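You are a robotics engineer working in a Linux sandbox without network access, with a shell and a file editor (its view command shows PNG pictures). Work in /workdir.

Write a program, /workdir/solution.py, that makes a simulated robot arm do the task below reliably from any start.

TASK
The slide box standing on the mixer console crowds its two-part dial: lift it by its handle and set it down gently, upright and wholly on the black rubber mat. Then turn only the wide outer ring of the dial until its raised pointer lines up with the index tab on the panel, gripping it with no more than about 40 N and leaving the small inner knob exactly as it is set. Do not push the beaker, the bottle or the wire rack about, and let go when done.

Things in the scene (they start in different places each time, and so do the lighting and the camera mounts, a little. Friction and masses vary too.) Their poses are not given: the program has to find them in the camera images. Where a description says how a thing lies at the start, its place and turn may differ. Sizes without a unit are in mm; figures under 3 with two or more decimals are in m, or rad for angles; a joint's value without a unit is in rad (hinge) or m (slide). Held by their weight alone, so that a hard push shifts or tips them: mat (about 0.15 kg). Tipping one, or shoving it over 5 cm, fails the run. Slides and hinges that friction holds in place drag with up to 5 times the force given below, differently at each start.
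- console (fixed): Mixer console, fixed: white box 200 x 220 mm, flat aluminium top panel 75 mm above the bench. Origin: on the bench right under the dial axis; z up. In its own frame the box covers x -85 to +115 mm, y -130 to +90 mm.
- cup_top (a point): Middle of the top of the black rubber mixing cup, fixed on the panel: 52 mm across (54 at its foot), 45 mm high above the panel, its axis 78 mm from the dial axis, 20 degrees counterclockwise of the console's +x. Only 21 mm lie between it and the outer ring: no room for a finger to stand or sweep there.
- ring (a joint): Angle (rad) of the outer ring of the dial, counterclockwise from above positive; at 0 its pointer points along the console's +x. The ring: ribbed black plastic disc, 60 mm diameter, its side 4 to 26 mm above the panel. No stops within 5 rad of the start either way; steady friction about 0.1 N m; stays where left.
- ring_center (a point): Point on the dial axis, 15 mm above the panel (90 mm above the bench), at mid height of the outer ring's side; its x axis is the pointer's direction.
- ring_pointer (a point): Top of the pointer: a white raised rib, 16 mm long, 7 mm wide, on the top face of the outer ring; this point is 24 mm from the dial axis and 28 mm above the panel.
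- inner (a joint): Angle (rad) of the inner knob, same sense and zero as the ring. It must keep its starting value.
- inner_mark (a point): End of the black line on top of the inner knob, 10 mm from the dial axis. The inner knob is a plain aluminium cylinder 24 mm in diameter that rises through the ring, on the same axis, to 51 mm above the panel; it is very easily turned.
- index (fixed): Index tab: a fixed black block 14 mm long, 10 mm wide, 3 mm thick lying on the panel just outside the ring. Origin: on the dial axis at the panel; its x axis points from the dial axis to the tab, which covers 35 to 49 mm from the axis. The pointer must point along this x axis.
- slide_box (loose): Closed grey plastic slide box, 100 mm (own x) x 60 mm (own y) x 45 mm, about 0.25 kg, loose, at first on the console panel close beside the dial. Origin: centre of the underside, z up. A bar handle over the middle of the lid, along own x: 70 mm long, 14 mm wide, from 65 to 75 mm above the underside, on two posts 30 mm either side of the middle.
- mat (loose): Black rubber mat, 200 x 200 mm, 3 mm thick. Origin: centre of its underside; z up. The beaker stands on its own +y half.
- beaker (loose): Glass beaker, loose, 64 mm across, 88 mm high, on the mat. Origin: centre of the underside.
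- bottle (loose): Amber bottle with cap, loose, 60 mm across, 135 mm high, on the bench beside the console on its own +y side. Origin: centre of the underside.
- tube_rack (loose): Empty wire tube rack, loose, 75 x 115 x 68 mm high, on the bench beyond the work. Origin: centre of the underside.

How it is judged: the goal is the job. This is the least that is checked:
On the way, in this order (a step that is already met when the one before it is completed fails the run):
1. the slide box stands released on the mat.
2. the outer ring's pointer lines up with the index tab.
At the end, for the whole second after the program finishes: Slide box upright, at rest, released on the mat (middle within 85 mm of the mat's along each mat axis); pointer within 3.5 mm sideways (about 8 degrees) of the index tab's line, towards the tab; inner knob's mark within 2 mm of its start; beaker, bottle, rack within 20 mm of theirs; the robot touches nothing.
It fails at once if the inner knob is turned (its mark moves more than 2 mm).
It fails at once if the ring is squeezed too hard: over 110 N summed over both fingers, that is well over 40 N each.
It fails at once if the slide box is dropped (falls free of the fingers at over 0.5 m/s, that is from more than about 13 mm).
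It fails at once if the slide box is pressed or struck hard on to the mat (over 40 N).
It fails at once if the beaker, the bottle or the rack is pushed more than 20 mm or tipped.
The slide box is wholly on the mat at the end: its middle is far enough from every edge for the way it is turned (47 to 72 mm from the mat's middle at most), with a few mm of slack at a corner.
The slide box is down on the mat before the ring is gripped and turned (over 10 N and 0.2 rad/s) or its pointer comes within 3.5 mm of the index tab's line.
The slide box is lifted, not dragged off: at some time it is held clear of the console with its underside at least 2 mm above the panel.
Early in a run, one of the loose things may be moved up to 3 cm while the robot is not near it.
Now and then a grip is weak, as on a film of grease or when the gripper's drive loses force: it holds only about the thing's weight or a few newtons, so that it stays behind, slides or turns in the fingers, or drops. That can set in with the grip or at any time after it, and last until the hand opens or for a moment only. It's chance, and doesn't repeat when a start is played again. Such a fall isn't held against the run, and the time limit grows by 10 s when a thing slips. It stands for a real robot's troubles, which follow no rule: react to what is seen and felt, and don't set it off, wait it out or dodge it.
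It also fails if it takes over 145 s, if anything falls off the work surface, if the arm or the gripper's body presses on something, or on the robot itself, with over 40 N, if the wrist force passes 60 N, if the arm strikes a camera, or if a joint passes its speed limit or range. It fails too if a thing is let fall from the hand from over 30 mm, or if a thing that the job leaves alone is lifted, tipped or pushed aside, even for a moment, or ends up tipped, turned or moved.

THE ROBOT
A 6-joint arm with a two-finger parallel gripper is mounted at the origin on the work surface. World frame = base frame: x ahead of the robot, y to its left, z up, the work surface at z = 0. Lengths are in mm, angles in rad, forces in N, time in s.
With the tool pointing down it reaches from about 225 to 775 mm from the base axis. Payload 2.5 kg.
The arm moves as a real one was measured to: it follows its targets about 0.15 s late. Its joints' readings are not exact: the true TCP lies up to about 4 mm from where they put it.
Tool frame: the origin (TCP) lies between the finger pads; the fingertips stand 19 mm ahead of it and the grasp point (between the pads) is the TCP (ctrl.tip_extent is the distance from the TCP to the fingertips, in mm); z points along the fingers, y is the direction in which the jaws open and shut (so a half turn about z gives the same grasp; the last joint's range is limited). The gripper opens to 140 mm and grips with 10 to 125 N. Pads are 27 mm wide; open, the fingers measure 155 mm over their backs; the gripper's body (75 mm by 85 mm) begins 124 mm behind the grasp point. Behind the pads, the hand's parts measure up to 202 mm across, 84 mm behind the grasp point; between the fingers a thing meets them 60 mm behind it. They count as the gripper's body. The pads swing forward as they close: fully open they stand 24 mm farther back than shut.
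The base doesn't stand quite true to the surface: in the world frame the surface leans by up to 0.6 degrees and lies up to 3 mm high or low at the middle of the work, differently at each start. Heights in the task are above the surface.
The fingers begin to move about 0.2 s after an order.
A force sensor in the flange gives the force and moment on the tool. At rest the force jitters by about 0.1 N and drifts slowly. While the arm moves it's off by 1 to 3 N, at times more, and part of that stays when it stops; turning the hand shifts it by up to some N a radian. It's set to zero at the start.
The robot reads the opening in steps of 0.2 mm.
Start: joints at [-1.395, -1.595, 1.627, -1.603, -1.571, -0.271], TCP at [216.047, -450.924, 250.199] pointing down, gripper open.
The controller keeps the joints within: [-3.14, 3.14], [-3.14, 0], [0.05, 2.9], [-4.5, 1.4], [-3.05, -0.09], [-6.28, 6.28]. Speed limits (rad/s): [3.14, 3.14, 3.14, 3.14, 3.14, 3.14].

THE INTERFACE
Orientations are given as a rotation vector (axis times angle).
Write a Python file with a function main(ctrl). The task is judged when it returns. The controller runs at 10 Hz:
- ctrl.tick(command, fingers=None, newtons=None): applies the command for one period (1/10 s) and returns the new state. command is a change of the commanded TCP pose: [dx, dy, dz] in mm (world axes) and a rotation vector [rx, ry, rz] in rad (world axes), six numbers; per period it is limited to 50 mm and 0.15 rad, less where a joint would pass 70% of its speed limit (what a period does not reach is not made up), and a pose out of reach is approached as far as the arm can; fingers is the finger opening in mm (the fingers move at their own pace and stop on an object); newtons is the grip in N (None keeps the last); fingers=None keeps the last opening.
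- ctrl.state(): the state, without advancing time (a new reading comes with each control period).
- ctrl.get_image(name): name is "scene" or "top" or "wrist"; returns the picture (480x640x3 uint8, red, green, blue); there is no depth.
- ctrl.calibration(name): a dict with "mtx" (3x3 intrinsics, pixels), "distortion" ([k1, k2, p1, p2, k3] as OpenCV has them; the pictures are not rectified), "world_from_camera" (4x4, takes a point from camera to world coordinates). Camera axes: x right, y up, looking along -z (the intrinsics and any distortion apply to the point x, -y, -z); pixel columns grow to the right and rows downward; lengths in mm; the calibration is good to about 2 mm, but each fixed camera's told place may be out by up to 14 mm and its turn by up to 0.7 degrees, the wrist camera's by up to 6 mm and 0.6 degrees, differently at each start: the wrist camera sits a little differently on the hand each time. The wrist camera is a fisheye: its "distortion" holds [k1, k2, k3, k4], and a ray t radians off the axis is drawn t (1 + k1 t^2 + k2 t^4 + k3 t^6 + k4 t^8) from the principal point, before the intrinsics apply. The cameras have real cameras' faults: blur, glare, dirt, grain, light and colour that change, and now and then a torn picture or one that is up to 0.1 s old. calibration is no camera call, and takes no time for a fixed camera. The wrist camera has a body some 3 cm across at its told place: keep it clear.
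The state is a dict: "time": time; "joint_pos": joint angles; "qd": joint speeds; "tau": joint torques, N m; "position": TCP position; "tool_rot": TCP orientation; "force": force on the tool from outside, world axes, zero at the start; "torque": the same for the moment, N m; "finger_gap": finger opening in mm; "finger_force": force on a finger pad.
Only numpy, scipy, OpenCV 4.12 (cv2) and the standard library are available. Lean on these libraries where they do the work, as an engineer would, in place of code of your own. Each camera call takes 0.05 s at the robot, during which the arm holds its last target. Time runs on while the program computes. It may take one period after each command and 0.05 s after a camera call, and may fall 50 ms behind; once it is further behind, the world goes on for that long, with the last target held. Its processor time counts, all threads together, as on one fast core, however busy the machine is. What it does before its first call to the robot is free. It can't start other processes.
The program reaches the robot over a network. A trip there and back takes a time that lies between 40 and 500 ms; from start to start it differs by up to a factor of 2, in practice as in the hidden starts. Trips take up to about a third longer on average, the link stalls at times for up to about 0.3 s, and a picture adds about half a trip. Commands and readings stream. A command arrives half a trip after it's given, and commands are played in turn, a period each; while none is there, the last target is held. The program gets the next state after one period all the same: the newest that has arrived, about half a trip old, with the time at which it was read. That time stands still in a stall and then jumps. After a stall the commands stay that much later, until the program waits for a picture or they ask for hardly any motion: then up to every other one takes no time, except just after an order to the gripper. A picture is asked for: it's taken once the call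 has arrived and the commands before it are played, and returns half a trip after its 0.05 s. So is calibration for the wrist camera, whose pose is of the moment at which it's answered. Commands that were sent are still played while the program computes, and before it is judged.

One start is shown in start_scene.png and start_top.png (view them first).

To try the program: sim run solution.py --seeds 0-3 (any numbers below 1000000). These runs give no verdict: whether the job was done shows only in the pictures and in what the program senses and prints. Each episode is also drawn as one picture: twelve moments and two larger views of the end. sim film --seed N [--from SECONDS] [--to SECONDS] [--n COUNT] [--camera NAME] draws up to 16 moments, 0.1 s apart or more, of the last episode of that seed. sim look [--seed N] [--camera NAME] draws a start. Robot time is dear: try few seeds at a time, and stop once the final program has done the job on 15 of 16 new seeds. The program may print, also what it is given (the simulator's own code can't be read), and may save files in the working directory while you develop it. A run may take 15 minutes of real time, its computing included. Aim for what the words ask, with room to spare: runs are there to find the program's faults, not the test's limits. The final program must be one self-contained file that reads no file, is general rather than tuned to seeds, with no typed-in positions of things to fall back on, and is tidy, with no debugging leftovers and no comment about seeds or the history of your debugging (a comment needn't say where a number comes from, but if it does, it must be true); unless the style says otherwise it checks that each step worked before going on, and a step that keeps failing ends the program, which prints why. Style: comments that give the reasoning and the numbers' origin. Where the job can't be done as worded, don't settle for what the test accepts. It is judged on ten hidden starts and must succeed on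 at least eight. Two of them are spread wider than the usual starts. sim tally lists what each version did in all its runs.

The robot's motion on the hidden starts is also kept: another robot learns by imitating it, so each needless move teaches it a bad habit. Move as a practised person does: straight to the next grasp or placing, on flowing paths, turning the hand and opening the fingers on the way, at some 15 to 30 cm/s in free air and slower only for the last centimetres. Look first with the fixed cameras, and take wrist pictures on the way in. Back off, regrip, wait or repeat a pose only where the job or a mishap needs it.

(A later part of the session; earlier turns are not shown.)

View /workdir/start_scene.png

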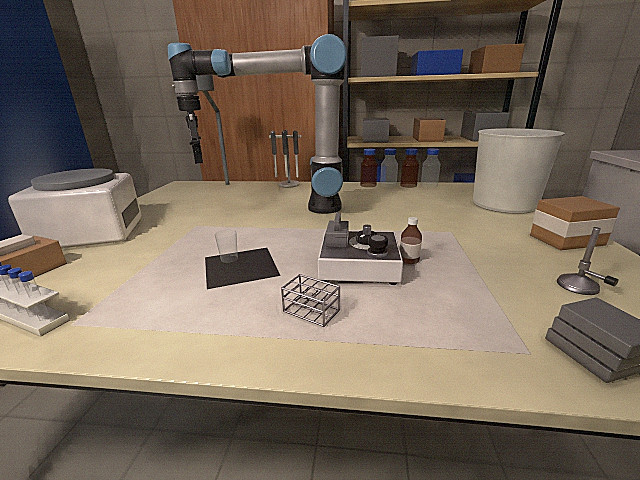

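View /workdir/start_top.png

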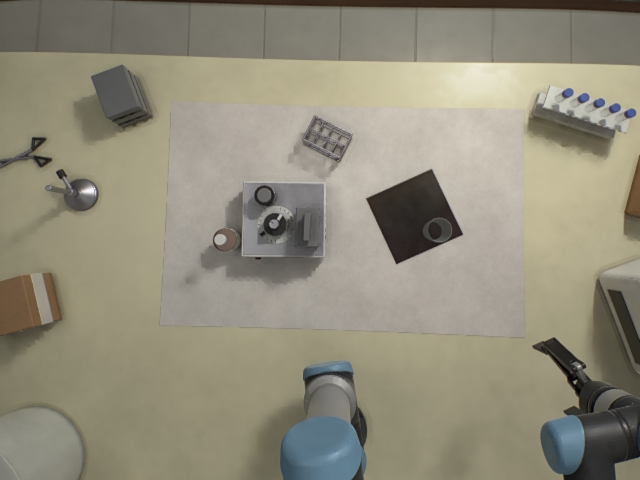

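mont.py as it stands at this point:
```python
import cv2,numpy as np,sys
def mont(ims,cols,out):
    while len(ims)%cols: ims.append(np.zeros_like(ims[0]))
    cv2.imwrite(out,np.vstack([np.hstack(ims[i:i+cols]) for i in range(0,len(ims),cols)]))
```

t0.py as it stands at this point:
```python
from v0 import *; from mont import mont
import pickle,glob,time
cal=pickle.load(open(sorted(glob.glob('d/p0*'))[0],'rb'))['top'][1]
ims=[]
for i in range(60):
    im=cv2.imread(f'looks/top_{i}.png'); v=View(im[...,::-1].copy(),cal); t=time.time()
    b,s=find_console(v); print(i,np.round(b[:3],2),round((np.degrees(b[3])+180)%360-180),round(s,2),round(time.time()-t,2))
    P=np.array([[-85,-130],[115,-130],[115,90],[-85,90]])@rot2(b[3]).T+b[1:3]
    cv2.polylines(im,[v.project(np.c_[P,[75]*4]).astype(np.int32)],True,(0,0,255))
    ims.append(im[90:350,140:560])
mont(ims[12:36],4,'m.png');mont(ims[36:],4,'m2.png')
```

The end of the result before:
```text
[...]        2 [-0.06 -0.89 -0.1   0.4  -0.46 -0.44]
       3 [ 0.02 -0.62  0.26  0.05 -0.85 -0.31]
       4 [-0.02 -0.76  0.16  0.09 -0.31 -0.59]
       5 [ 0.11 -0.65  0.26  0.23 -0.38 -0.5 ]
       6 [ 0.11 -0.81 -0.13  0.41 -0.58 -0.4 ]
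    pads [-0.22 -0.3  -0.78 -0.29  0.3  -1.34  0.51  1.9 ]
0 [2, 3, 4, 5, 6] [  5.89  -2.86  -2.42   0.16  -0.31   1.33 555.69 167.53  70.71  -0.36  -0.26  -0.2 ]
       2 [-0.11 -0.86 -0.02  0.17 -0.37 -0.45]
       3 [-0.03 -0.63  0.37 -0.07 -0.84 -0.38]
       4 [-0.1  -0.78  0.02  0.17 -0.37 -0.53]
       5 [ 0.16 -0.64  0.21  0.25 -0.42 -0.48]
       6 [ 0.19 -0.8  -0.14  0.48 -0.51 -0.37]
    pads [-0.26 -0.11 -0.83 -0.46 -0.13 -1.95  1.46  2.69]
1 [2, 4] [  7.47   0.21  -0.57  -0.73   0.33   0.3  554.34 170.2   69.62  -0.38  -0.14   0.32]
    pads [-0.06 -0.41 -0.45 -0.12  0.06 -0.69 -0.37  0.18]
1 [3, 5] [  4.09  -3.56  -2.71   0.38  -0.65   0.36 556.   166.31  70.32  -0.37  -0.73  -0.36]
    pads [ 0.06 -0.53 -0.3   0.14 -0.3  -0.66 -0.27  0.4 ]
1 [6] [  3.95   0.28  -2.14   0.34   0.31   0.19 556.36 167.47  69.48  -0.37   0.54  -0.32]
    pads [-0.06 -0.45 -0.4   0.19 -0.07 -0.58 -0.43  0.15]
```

```bash
cd /workdir; cat > part1.py <<'E'
"""Lift the slide box on to the mat, then turn the dial's outer ring to the index tab.

The top camera finds things to some 3 cm. The wrist camera, calibrated on the finger pads,
measures each of them to about 1 mm on the way in. A pose is (x, y, z, yaw), in mm and rad;
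the hand points down throughout and its yaw is the heading of the tool's x axis.
"""
import cv2
import numpy as np
from scipy.optimize import least_squares
from scipy.spatial.transform import Rotation

cv2.setNumThreads(1)

# Sizes from the task.
PANEL_Z, MAT_THICK, MAT_HALF = 75.0, 3.0, 100.0
RING_R, RING_TOP, KNOB_R, KNOB_TOP = 30.0, 26.0, 12.0, 51.0
CUP_R, CUP_TOP, CUP_DIST, CUP_ANGLE = 26.0, 45.0, 78.0, np.radians(20)
BOX_HALF, BOX_LID = np.array([50.0, 30.0]), 45.0
HANDLE_HALF, HANDLE_TOP = np.array([35.0, 7.0]), 75.0
BEAKER_R, BEAKER_TOP, BOTTLE_TOP = 32.0, 88.0, 135.0
TIP, PAD_THICK = 19.0, 7.5
# Sizes measured in wrist pictures: the cup's grey insert, the dial's scale, half a pad's face.
INSERT_R, SCALE_R, PAD_HALF = 18.6, 51.0, 13.1


class Failure(Exception):
    """A step kept failing; the message says which."""


# ---------------------------------------------------------------- geometry

def unit(angle):
    return np.stack([np.cos(angle), np.sin(angle)], -1)


def wrap(angle, period=2 * np.pi):
    return (angle + period / 2) % period - period / 2


def turned(xy, angle):
    c, s = np.cos(angle), np.sin(angle)
    return np.asarray(xy) @ np.array([[c, s], [-s, c]])


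def frame(position, rotvec=(0, 0, 0)):
    T = np.eye(4)
    T[:3, :3] = Rotation.from_rotvec(rotvec).as_matrix()
    T[:3, 3] = position
    return T


def level(pose):
    return frame(pose[:3], [0, 0, pose[3]])


def apply(T, points):
    return points @ T[:3, :3].T + T[:3, 3]


def tip_reach(gap):
    """Fingertips ahead of the TCP: a 100 mm link's swing, fitted to 24 mm back at 140 open."""
    return TIP - 100 + np.sqrt(100 ** 2 - (gap / 2 - 5.3) ** 2)


# ---------------------------------------------------------------- edge models
# A model is a list of edges. An edge's rows hold: point, tangent, outward direction, and
# polarity (+1 brighter outside, -1 brighter inside, 0 either way).

def line(a, b, outward, polarity, spacing=3.0):
    a, b = np.array(a, float), np.array(b, float)
    length = np.linalg.norm(b - a)
    n = max(2, int(length / spacing))
    points = a + (np.arange(n)[:, None] + 0.5) / n * (b - a)
    return np.c_[points, np.tile([*(b - a) / length, *outward, polarity], (n, 1))]


def arc(centre, radius, z, polarity, middle=0.0, half=np.pi):
    n = int(half * radius)
    u, zero = unit(middle + half * ((2 * np.arange(n) + 1) / n - 1)), np.zeros(n)
    return np.c_[centre + radius * u, zero + z, -u[:, 1], u[:, 0], zero, u, zero, zero + polarity]


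def rectangle(half, z, polarity):
    sides = []
    for out in np.array([[1, 0], [0, 1], [-1, 0], [0, -1]]):
        middle, along = out * half, np.abs(out[::-1]) * half
        sides.append(line([*middle - along, z], [*middle + along, z], [*out, 0], polarity))
    return sides


def pad_model(gap):
    """Outline of both pads' ends in the tool frame, as the camera on its +x side sees it."""
    w, y, z, edges = PAD_HALF, gap / 2, tip_reach(gap), []
    for s in (-1, 1):
        back = s * (y + PAD_THICK)
        edges += [line((2 - w, s * y, z), (w - 2, s * y, z), (0, -s, 0), 1, 1.5),
                  line((-w, s * y, z - 3), (-w, s * y, z - 25), (-1, 0, 0), 1, 2),
                  line((w, back, z - 3), (w, back, z - 28), (1, 0, 0), 1, 2),
                  line((w, s * (y + 2), z), (w, back - s * 2, z), (1, 0, 0), 1, 1)]
    return edges


def dial_model():
    return [arc(0, RING_R, RING_TOP, 1), arc(0, KNOB_R, KNOB_TOP, -1)]


def cup_model(centre=0):
    return [arc(centre, CUP_R, CUP_TOP, 1), arc(centre, INSERT_R, CUP_TOP, -1)]


def console_model(eye):
    """Origin on the panel. The cup's rim shows only on the side away from the eye."""
    cup = CUP_DIST * unit(CUP_ANGLE)
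    away = np.arctan2(*(cup - eye[:2])[::-1])
    return dial_model() + [arc(cup, CUP_R, CUP_TOP, 1, away, 1.6), cup_model(cup)[1],
                           arc(0, SCALE_R, 0, 0)]


def box_model(eye):
    """Grey on grey, in or out of shadow: any polarity. The foot shows on sides facing the eye."""
    foot = [e for e in rectangle(BOX_HALF, 0, 0) if (eye - e[0, :3]) @ e[0, 6:9] > 15]
    return rectangle(BOX_HALF, BOX_LID, 0) + rectangle(HANDLE_HALF, HANDLE_TOP, 0) + foot


def mat_model():
    """Origin on the mat's upper face."""
    return rectangle(np.full(2, MAT_HALF), 0, 1)


# ---------------------------------------------------------------- pictures

class View:
    """A picture, its camera, and a mask of the pixels that the hand leaves free."""

    def __init__(self, image, calibration, pose, fisheye=False):
        self.K, self.D = np.array(calibration["mtx"]), np.array(calibration["distortion"])
        self.pose, self.fisheye = np.array(pose), fisheye
        grey = cv2.cvtColor(image, cv2.COLOR_RGB2GRAY).astype(np.float32)
        self.grey = cv2.GaussianBlur(grey, (0, 0), 0.6)
        self.free = np.ones_like(grey)

    def project(self, points):
        """OpenCV's two lens models, without the Jacobians that make its own calls slow."""
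        q = (points - self.pose[:3, 3]) @ self.pose[:3, :3] * [1, -1, -1]
        r, k = np.hypot(q[..., 0], q[..., 1]) + 1e-9, self.D
        if self.fisheye:
            t = np.arctan2(r, q[..., 2])
            scale = t * np.polyval([k[3], k[2], k[1], k[0], 1], t * t) / r
        else:
            scale = np.polyval([k[4], k[1], k[0], 1], (r / q[..., 2]) ** 2) / q[..., 2]
        return q[..., :2] * scale[..., None] * np.diag(self.K)[:2] + self.K[:2, 2]

    def eye(self, pose):
        """The camera's place in the frame of a thing."""
        return apply(np.linalg.inv(level(pose)), self.pose[:3, 3])

    def sample(self, pixels):
        """Grey values at a 2-D array of pixels, and whether each is in plain view."""
        pixels = pixels.astype(np.float32)
        return (cv2.remap(self.grey, pixels, None, cv2.INTER_CUBIC, None, cv2.BORDER_REPLICATE),
                cv2.remap(self.free, pixels, None, cv2.INTER_NEAREST) > 0)

    def hide(self, points):
        hull = cv2.convexHull(np.round(self.project(np.array(points, float))).astype(np.int32))
        cv2.fillConvexPoly(self.free, hull, 0)

    def hide_hand(self, tool, gap):
        """Mask pads, links and body; the links' bounds were sized on wrist pictures."""
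        y, z = gap / 2, tip_reach(gap)
        for s in (-1, 1):
            pad = [(x, s * b, c) for x in (-15, 15) for b in (y - 1.5, y + 9.5) for c in (z + 2, z - 66)]
            links = [(x, s * b, z - 60) for x in (-19, 19) for b in (y + 2, y + 42)]
            links += [(x, s * b, -130) for x in (-22, 22) for b in (2, 70 + y / 2)]
            for part in (pad, links):
                self.hide(apply(tool, np.array(part)))
        self.hide(apply(tool, np.array([(x, b, c) for x in (-45, 26) for b in (-60, 60)
                                        for c in (-115, -190)])))


class Plan:
    """A view redrawn as level maps round a centre, for trying a model at every place at once."""

    def __init__(self, view, centre, reach, size, step):
        self.view, self.step, self.maps = view, step, {}
        self.border = int(size / step) + 2
        spans = np.broadcast_to(reach, 2) // step + self.border
        self.x, self.y = np.meshgrid(*[c + step * np.arange(-n, n + 1) for c, n in zip(centre, spans)])
        inner = (slice(self.border, -self.border),) * 2
        self.places = np.dstack([self.x[inner], self.y[inner]])

    def gradient(self, z):
        """Gradient of log brightness, saturated, so that faint edges count like strong ones."""
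        if z not in self.maps:
            points = np.dstack([self.x, self.y, np.full_like(self.x, z)])
            grey, free = self.view.sample(self.view.project(points))
            log = cv2.GaussianBlur(np.log(np.maximum(grey, 0) + 25), (0, 0), 0.6)
            g = np.dstack(cv2.Sobel(log, cv2.CV_32F, *d) / 8 for d in ()) if False else \
                np.dstack([cv2.Sobel(log, cv2.CV_32F, 1, 0), cv2.Sobel(log, cv2.CV_32F, 0, 1)]) / 8
            size = np.hypot(g[..., 0], g[..., 1])
            self.maps[z] = g * (free / (size + 0.006 + 1.5 * np.median(size)))[..., None]
        return self.maps[z]

    def score(self, model, z, yaw=0.0):
        """Mean agreement (at most 1) of the picture with the model's edges, at every place."""
        groups = {}
        for i, edge in enumerate(model):
            groups.setdefault((edge[0, 2], -1 if edge[0, 9] else i), []).append(edge)
        total = 0
        for (height, which), edges in groups.items():
            rows = np.vstack(edges)
            col, row = np.round(turned(rows[:, :2], yaw) / self.step).astype(int).T + self.border
            kernel = np.zeros((2 * self.border + 1,) * 2 + (2,), np.float32)
            np.add.at(kernel, (row, col), turned(rows[:, 6:8], yaw) * (rows[:, 9:] if which < 0 else 1))
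            match = cv2.matchTemplate(self.gradient(z + height).astype(np.float32), kernel, cv2.TM_CCORR)
            total = total + (match if which < 0 else np.abs(match))
        return total / sum(map(len, model))

    def best(self, model_at, z, yaws):
        """The best (score, pose) over the given yaws."""
        found = []
        for yaw in yaws:
            score = self.score(model_at(yaw), z, yaw)
            i = np.unravel_index(score.argmax(), score.shape)
            found.append((score[i], np.r_[self.places[i], z, yaw]))
        return max(found, key=lambda f: f[0])


def find_edges(view, rows, T, reach):
    """Search across each model point for its edge: pixel, normal, weight (0: none), visible."""
    p, along, out = (view.project(apply(T, rows[:, :3] + d)) for d in (0, rows[:, 3:6], rows[:, 6:9]))
    along = (along - p) / np.linalg.norm(along - p, axis=1, keepdims=True)
    normal = along[:, ::-1] * [-1, 1]
    normal *= np.sign(np.sum(normal * (out - p), axis=1, keepdims=True))
    steps = np.arange(-reach - 1, reach + 1.01, 0.5)
    across = p[:, None] + steps[:, None] * normal[:, None]
    grey = np.mean([view.sample(across + k * along[:, None])[0] for k in (-1, 0, 1)], axis=0)
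    slope, steps = grey[:, 2:] - grey[:, :-2], steps[1:-1]
    slope = np.where(rows[:, 9:] == 0, np.abs(slope), slope * rows[:, 9:])
    i = np.argmax(slope * np.exp(-0.5 * (steps / reach) ** 2), axis=1).clip(1, len(steps) - 2)
    a, b, c = (slope[np.arange(len(rows)), i + k] for k in (-1, 0, 1))
    offset = steps[i] + 0.5 * np.clip(0.5 * (a - c) / np.minimum(a - 2 * b + c, -1e-6), -1, 1)
    visible = view.sample(across)[1].all(axis=1)
    found = visible & (b > 1) & (np.abs(offset) < reach)
    return p + offset[:, None] * normal, normal, found * b / (np.abs(b) + 4), visible


def fit(view, model, place, start, prior, spread, reaches=(4, 3, 2, 2)):
    """Refine the parameters of place(), a 4x4 pose, until the model's edges lie on the picture's.

    Returns them and the share of the visible points that end within a pixel of an edge.
    """
    rows, params = np.vstack(model), np.array(start, float)
    for reach in reaches:
        target, normal, weight, visible = find_edges(view, rows, place(params), reach)

        def misfit(q):
            return np.sum((view.project(apply(place(q), rows[:, :3])) - target) * normal, axis=1)

        def residuals(q):
            # Cauchy loss on the edges only; the prior is weighed against 0.5 px of edge noise.
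            e, soft = misfit(q), reach / 3
            robust = np.sign(e) * soft * np.sqrt(np.log1p((e / soft) ** 2))
            return np.r_[robust * weight, 0.5 * (q - prior) / spread]

        params = least_squares(residuals, params, x_scale="jac", max_nfev=6).x
    agree = (weight > 0) & (np.abs(misfit(params)) < 1)
    return params, agree.sum() / max(visible.sum(), 0.4 * len(rows))


def fit_pose(view, model, pose, z_spread):
    return fit(view, model, level, pose, pose, np.array([20, 20, z_spread, 0.3]))


# ---------------------------------------------------------------- finding things
# Each finder returns its result and a measure of how well the picture supports it.

def find_mount(view, gap):
    """The wrist camera's true pose on the hand, from a view given its told one (view.pose)."""
    model, eye = pad_model(gap), view.pose[:3, 3]

    def place(q):
        return frame(eye + q[:3], q[3:]) @ frame(-eye)

    rows = np.vstack(model)
    shifts = [np.r_[x, y, 0, 0, 0, 0] for x in range(-9, 10, 3) for y in range(-9, 10, 3)]
    start = max(shifts, key=lambda q: find_edges(view, rows, place(q), 2.5)[2].sum())
    # The told place is out by up to 6 mm and its turn by up to 0.6 degrees.
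    q, support = fit(view, model, place, start, 0, np.r_[[3.0] * 3, [0.006] * 3])
    return np.linalg.inv(place(q)) @ view.pose, support


def find_console(view, centre, reach, z, step, yaws):
    """Dial and cup are round: score each once, then pair them at their known distance."""
    plan = Plan(view, centre, np.add(reach, CUP_DIST + step), RING_R, step)
    dial, cup = plan.score(dial_model(), z), plan.score(cup_model(), z)
    rim = int(CUP_DIST / step) + 1
    inner = dial[rim:-rim, rim:-rim]
    row, col = np.add(np.unravel_index(np.argpartition(-inner, 200, axis=None)[:200], inner.shape), rim)
    dx, dy = np.round(CUP_DIST / step * unit(yaws + CUP_ANGLE)).astype(int).T
    score = dial[row, col][:, None] + cup[row[:, None] + dy, col[:, None] + dx]
    i, j = np.unravel_index(score.argmax(), score.shape)
    return np.r_[plan.places[row[i], col[i]], z, yaws[j]], score[i, j] / 2


def measure_console(view, guess, reach):
    pose, _ = find_console(view, guess[:2], reach, guess[2], 1.5, guess[3] + np.arange(-0.16, 0.17, 0.02))
    return fit_pose(view, console_model(view.eye(pose)), pose, 5)


def find_box(view, centre, reach, z, step, yaws):
    plan = Plan(view, centre, reach, np.hypot(*BOX_HALF), step)
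    score, pose = plan.best(lambda yaw: box_model(view.eye(np.r_[centre, z, yaw])), z, yaws)
    return fit_pose(view, box_model(view.eye(pose)), pose, 0.05)[0], score


def find_mat(view, centre, reach, z, yaws):
    plan = Plan(view, centre, reach, MAT_HALF * np.sqrt(2), 5.0)
    _, pose = plan.best(lambda yaw: mat_model(), z, yaws)
    return fit_pose(view, mat_model(), pose, 0.1)


def find_beaker(view, mat):
    """The glass shows as a pale outline on the mat: near side of its foot, all of its rim."""
    eye = view.pose[:2, 3] - mat[:2]
    near = np.arctan2(eye[1], eye[0])
    model = [arc(0, BEAKER_R, 0, -1, near, 1.5), arc(0, BEAKER_R, BEAKER_TOP, -1)]
    plan = Plan(view, mat[:2], MAT_HALF * np.sqrt(2), BEAKER_R, 2.0)
    on_mat = np.abs(turned(plan.places - mat[:2], -mat[3])).max(axis=2) < MAT_HALF - 5
    score = plan.score(model, mat[2]) * on_mat
    i = np.unravel_index(score.argmax(), score.shape)
    return plan.places[i], score[i]


def find_bar(view, console, radii, half_width, z, polarity, blocker):
    """Heading of a radial bar on the dial, from the contrast across both of its long sides.

    blocker is the (radius, height) of the part of the dial that can stand in the way.
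    """
    angles = np.radians(np.arange(0, 360, 0.5))
    r, side = (g.ravel() for g in np.meshgrid(np.arange(*radii), half_width * np.array([-1, -1, 1, 1])
                                              + [-1.6, 1.6, -1.6, 1.6], indexing="ij"))
    xy = r[:, None] * unit(angles)[:, None] + side[:, None] * unit(angles + np.pi / 2)[:, None]
    grey, seen = view.sample(view.project(np.dstack([xy, np.full(xy.shape[:2], z)]) + console[:3]))
    eye = view.pose[:3, 3] - console[:3]
    for share in np.linspace(0, (blocker[1] - z) / (eye[2] - z), 4):
        seen &= np.linalg.norm(xy + share * (eye[:2] - xy), axis=2) > blocker[0] + 1
    log = np.log(np.maximum(grey, 0) + 15).reshape(len(angles), -1, 4)
    seen = seen.reshape(log.shape).all(axis=2)
    mean = np.sum(log * seen[..., None], axis=1) / np.maximum(seen.sum(axis=1), 5)[:, None]
    left, right = (np.maximum(polarity * (mean[:, o] - mean[:, i]), 0) for o, i in ((0, 1), (3, 2)))
    score = np.sqrt(left * right)
    off = wrap(angles - angles[score.argmax()])
    peak = np.maximum(score - 0.6 * score.max(), 0) * (np.abs(off) < 0.2) + 1e-12
    rival = score[np.abs(off) > 0.35].max()
    return angles[score.argmax()] + np.average(off, weights=peak), 1 - (rival + 0.02) / (score.max() + 0.02)


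def find_pointer(view, console):
    return find_bar(view, console, (16, 29), 3.5, RING_TOP + 2, -1, (KNOB_R, KNOB_TOP))


def find_tab(view, console):
    return find_bar(view, console, (37, 48), 5.0, 3.0, 1, (RING_R, RING_TOP))
E
python3 - <<'E'
s=open('/workdir/part1.py').read()
s=s.replace("""np.dstack(cv2.Sobel(log, cv2.CV_32F, *d) / 8 for d in ()) if False else \\
                np""","np")
open('/workdir/part1.py','w').write(s)
E
cat > dbg.py <<'E'
from part1 import *
from mont import mont
def draw(im,v,model,T,off,k,col=(0,0,255)):
    for p in v.project(apply(T,np.vstack(model)[:,:3])): cv2.circle(im,tuple(np.round((p-off+.5)*k-.5).astype(int)),1,col,-1)
def crop(img,c,h,k,v=None):
    x,y=int(np.clip(c[0],h,640-h)),int(np.clip(c[1],h,480-h))
    im=(255*(img[...,::-1]/255)**.7)
    if v is not None: im=im+(1-v.free)[...,None]*[40,0,0]
    return cv2.resize(im.clip(0,255).astype(np.uint8)[y-h:y+h,x-h:x+h],None,fx=k,fy=k,interpolation=cv2.INTER_CUBIC),np.array([x-h,y-h])
E
cat > t2.py <<'E'
from dbg import *; import pickle,glob,time
np.set_printoptions(precision=2,suppress=True,linewidth=200)
cal=pickle.load(open(sorted(glob.glob('d/p0*'))[0],'rb'))['top'][1]
ims=[]
for i in range(60):
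    img=cv2.imread(f'looks/top_{i}.png')[...,::-1].copy(); v=View(img,cal,cal['world_from_camera']); t=[time.time()]
    c,s=find_console(v,(500,0),(250,480),75.,2.5,np.radians(np.arange(-180,180,2.)));t+=[time.time()]
    b,sb=find_box(v,c[:2]+turned((10,-85),c[3]),45,75.,2.5,c[3]+np.arange(-.4,.41,.08));t+=[time.time()]
    m,sm=find_mat(v,(500,0),(280,500),3.,np.radians(np.arange(0,90,5)));t+=[time.time()]
    k,sk=find_beaker(v,m);t+=[time.time()]
    p,sp=find_pointer(v,c); tb,st=find_tab(v,c)
    print(i,np.array([s,sb,sm,sk,sp,st]),turned(b[:2]-c[:2],-c[3]).round(),np.degrees([b[3]-c[3],wrap(p-c[3]),(tb-c[3])%6.283]).round(),np.sort(abs(turned(k-m[:2],-m[3]))).round(),np.diff(t))
    im,o=crop(img,v.project(b[:3]),40,3); draw(im,v,box_model(v.eye(b)),level(b),o,3); 
    im2,o=crop(img,v.project(m[:3]),60,2); draw(im2,v,mat_model(),level(m),o,2); draw(im2,v,[arc(k,32,91,1)[::3]],np.eye(4),o,2); ims.append(np.hstack([im,im2]))
mont(ims[:32],4,'m.png');mont(ims[32:],4,'m2.png')
E
OMP_NUM_THREADS=1 python3 t2.py
```

View /workdir/m.png

```text
0 [0.78 0.55 1.   0.53 0.86 0.74] [-19. -80.] [  4.  20. 205.] [11. 58.] [0.34 0.42 0.28 0.03]
1 [0.93 0.61 1.   0.3  0.92 0.89] [-12. -83.] [ -5.  61. 150.] [10. 56.] [0.24 0.38 0.26 0.03]
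2 [0.89 0.5  1.   0.3  0.93 0.89] [ 10. -95.] [  1. -50. 163.] [20. 69.] [0.22 0.38 0.34 0.03]
3 [0.88 0.56 0.45 0.54 0.95 0.84] [  6. -78.] [ -6.  26. 158.] [15. 56.] [0.28 0.4  0.23 0.03]
4 [0.89 0.56 0.66 0.29 0.95 0.84] [ 16. -76.] [  8. -32. 161.] [38. 42.] [0.25 0.42 0.25 0.03]
5 [0.88 0.57 0.42 0.9  0.89 0.82] [ 24. -78.] [ -3. -55. 158.] [ 2. 59.] [0.23 0.42 0.29 0.03]
6 [0.91 0.57 1.   0.67 0.81 0.87] [ 22. -80.] [ -7.  -2. 118.] [35. 65.] [0.22 0.36 0.24 0.03]
7 [0.9  0.58 0.58 0.47 0.95 0.82] [ -1. -84.] [  6.   1. 144.] [35. 57.] [0.21 0.39 0.26 0.03]
8 [0.87 0.55 0.5  0.62 0.82 0.87] [-13. -77.] [ -5.  -3. 132.] [12. 55.] [0.21 0.34 0.22 0.03]
9 [0.89 0.6  0.5  0.86 0.77 0.71] [ 22. -81.] [ -1. -52. 121.] [26. 52.] [0.21 0.35 0.24 0.03]
10 [0.9  0.54 1.   0.31 0.96 0.87] [ 22. -85.] [ -2.  22. 178.] [39. 44.] [0.33 0.35 0.24 0.03]
11 [0.88 0.69 0.55 0.23 0.93 0.78] [ -4. -85.] [  3. -41. 186.] [11. 68.] [0.21 0.37 0.25 0.03]
12 [0.9  0.66 1.   0.58 0.91 0.88] [-13. -84.] [ -3. -38. 125.] [51. 57.] [0.26 0.37 0.25 0.03]
13 [0.89 0.62 0.5  0.65 0.91 0.75] [  1. -80.] [ -1. -46. 123.] [41. 62.] [0.23 0.39 0.27 0.03]
14 [0.9  0.61 0.95 0.36 0.93 0.85] [ 12. -86.] [ -4. -63. 184.] [18. 63.] [0.23 0.39 0.26 0.03]
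15 [0.9  0.69 1.   0.51 0.95 0.8 ] [ 24. -86.] [ -1.  36. 175.] [36. 62.] [0.26 0.32 0.24 0.03]
16 [0.84 0.58 0.72 0.67 0.78 0.76] [ 13. -85.] [  3.  -1. 139.] [40. 56.] [0.21 0.35 0.23 0.03]
17 [0.88 0.59 0.5  0.63 0.87 0.77] [ 28. -79.] [  1.  42. 122.] [10. 54.] [0.24 0.35 0.23 0.03]
18 [0.93 0.55 0.5  0.46 0.88 0.9 ] [ 20. -79.] [  5.   5. 213.] [22. 66.] [0.21 0.36 0.24 0.04]
19 [0.86 0.66 0.5  0.27 0.88 0.77] [ -6. -86.] [  2.  14. 161.] [ 6. 70.] [0.24 0.36 0.23 0.04]
20 [0.89 0.65 0.5  0.81 0.9  0.85] [-15. -84.] [  4. -47. 145.] [53. 55.] [0.2  0.36 0.23 0.03]
21 [0.89 0.54 0.5  0.34 0.89 0.84] [ -9. -79.] [ -3. -33. 221.] [33. 54.] [0.2  0.32 0.22 0.03]
22 [0.9  0.59 0.53 0.88 0.96 0.89] [ -6. -85.] [ -3.   9. 164.] [43. 55.] [0.24 0.35 0.24 0.03]
23 [0.89 0.66 1.   0.23 0.92 0.86] [ -3. -84.] [ -2.  34. 121.] [ 6. 84.] [0.22 0.3  0.23 0.03]
24 [0.9  0.56 0.5  0.67 0.92 0.82] [-16. -78.] [ -5.  -2. 215.] [18. 54.] [0.22 0.38 0.25 0.03]
25 [0.87 0.57 0.5  0.36 0.92 0.74] [ 16. -69.] [ -1.  -8. 150.] [36. 56.] [0.24 0.32 0.23 0.03]
26 [0.91 0.49 0.93 0.29 0.84 0.88] [  8. -92.] [  2. -27. 219.] [30. 49.] [0.21 0.34 0.22 0.03]
27 [0.85 0.59 0.5  0.52 0.92 0.82] [ 17. -82.] [ -0. -59. 199.] [34. 56.] [0.23 0.37 0.26 0.03]
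28 [0.87 0.65 0.52 0.34 0.88 0.76] [-16. -76.] [ -6.  56. 200.] [ 1. 69.] [0.22 0.39 0.27 0.03]
29 [0.9  0.48 1.   0.5  0.93 0.8 ] [ 20. -83.] [  4. -28. 221.] [ 8. 54.] [0.21 0.39 0.25 0.03]
30 [0.91 0.72 1.   0.29 0.94 0.88] [ -2. -85.] [  2. -25. 212.] [32. 70.] [0.24 0.38 0.27 0.03]
31 [0.89 0.61 0.73 0.63 0.76 0.78] [-10. -87.] [ -2.  24. 193.] [24. 53.] [0.22 0.39 0.27 0.03]
32 [0.9  0.55 1.   0.57 0.89 0.87] [ 22. -86.] [ -1. -23. 181.] [39. 56.] [0.22 0.41 0.24 0.03]
33 [0.92 0.64 1.   0.37 0.86 0.85] [ -3. -92.] [  4.  36. 129.] [58. 59.] [0.23 0.36 0.24 0.03]
34 [0.83 0.71 0.81 0.24 0.9  0.85] [ -4. -80.] [  9. -51. 204.] [47. 67.] [0.24 0.31 0.25 0.03]
35 [0.91 0.59 1.   0.72 0.85 0.77] [ -5. -90.] [ -6. -58. 218.] [12. 61.] [0.33 0.36 0.25 0.03]
36 [0.91 0.62 0.84 0.24 0.88 0.83] [ 22. -86.] [ -3. -51. 183.] [11. 51.] [0.2  0.36 0.27 0.03]
37 [0.9  0.62 1.   0.68 0.93 0.85] [-12. -83.] [ -3. -48. 144.] [23. 53.] [0.21 0.36 0.26 0.03]
38 [0.83 0.64 0.5  0.64 0.92 0.83] [ 13. -83.] [ -1. -22. 193.] [15. 56.] [0.21 0.33 0.25 0.03]
39 [0.89 0.61 1.   0.24 0.96 0.07] [-13. -86.] [ -2. -16.  24.] [54. 62.] [0.2  0.35 0.25 0.03]
40 [0.92 0.66 1.   0.35 0.91 0.84] [-18. -90.] [ -3. -30. 184.] [22. 38.] [0.2  0.35 0.24 0.03]
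41 [0.92 0.69 0.53 0.59 0.89 0.81] [ -2. -80.] [  5. -38. 148.] [54. 61.] [0.2  0.34 0.24 0.03]
42 [0.87 0.66 0.5  0.19 0.91 0.79] [ 18. -81.] [  1.  23. 181.] [63. 63.] [0.2  0.31 0.23 0.03]
43 [0.9  0.59 1.   0.19 0.94 0.79] [ -5. -85.] [ -1. -17. 148.] [35. 59.] [0.2  0.29 0.23 0.03]
44 [0.91 0.52 1.   0.43 0.92 0.86] [ 22. -81.] [  4.  35. 214.] [41. 62.] [0.23 0.3  0.21 0.03]
45 [0.9  0.5  1.   0.52 0.89 0.85] [ -12. -106.] [  1. -41. 194.] [45. 64.] [0.22 0.35 0.27 0.03]
46 [0.89 0.53 0.54 0.26 0.96 0.86] [ -21. -116.] [ -6.  30. 202.] [39. 94.] [0.23 0.34 0.25 0.03]
47 [0.87 0.45 1.   0.38 0.84 0.77] [ 20. -51.] [ -1.  27. 175.] [29. 62.] [0.22 0.32 0.23 0.03]
48 [0.89 0.41 1.   0.46 0.91 0.85] [ -3. -84.] [  2. -13. 163.] [26. 61.] [0.22 0.34 0.26 0.03]
49 [0.85 0.51 1.   0.33 0.8  0.68] [ 19. -79.] [ -5. -27. 159.] [48. 72.] [0.22 0.37 0.27 0.03]
50 [0.9  0.69 0.75 0.6  0.94 0.8 ] [-10. -85.] [  3.  -1. 151.] [46. 60.] [0.23 0.39 0.24 0.03]
51 [0.9  0.58 1.   0.46 0.75 0.72] [ 17. -89.] [ -3. -23. 138.] [ 7. 64.] [0.28 0.39 0.25 0.03]
52 [0.86 0.65 0.5  0.63 0.86 0.81] [-16. -80.] [ -0. -29. 128.] [11. 57.] [0.22 0.39 0.26 0.03]
53 [0.77 0.69 0.5  0.57 0.83 0.73] [  8. -90.] [  3. -24. 180.] [26. 57.] [0.23 0.37 0.27 0.03]
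54 [0.93 0.62 0.5  0.83 0.94 0.86] [-13. -82.] [  4. -61. 134.] [51. 54.] [0.24 0.37 0.25 0.03]
55 [0.91 0.65 0.5  0.6  0.79 0.86] [ -3. -87.] [  0.  28. 117.] [ 4. 61.] [0.32 0.49 0.27 0.03]
56 [0.92 0.58 0.8  0.65 0.96 0.8 ] [-13. -78.] [ -1.  39. 212.] [41. 60.] [0.24 0.35 0.26 0.03]
57 [0.91 0.48 1.   0.33 0.93 0.85] [ 23. -83.] [ -7.  32. 214.] [27. 56.] [0.29 0.36 0.27 0.03]
58 [0.92 0.65 1.   0.87 0.91 0.86] [ -4. -88.] [  5. -16. 214.] [45. 58.] [0.22 0.38 0.25 0.03]
59 [0.89 0.53 0.5  0.9  0.93 0.85] [  2. -76.] [ -4.  56. 125.] [48. 52.] [0.21 0.36 0.23 0.03]
```

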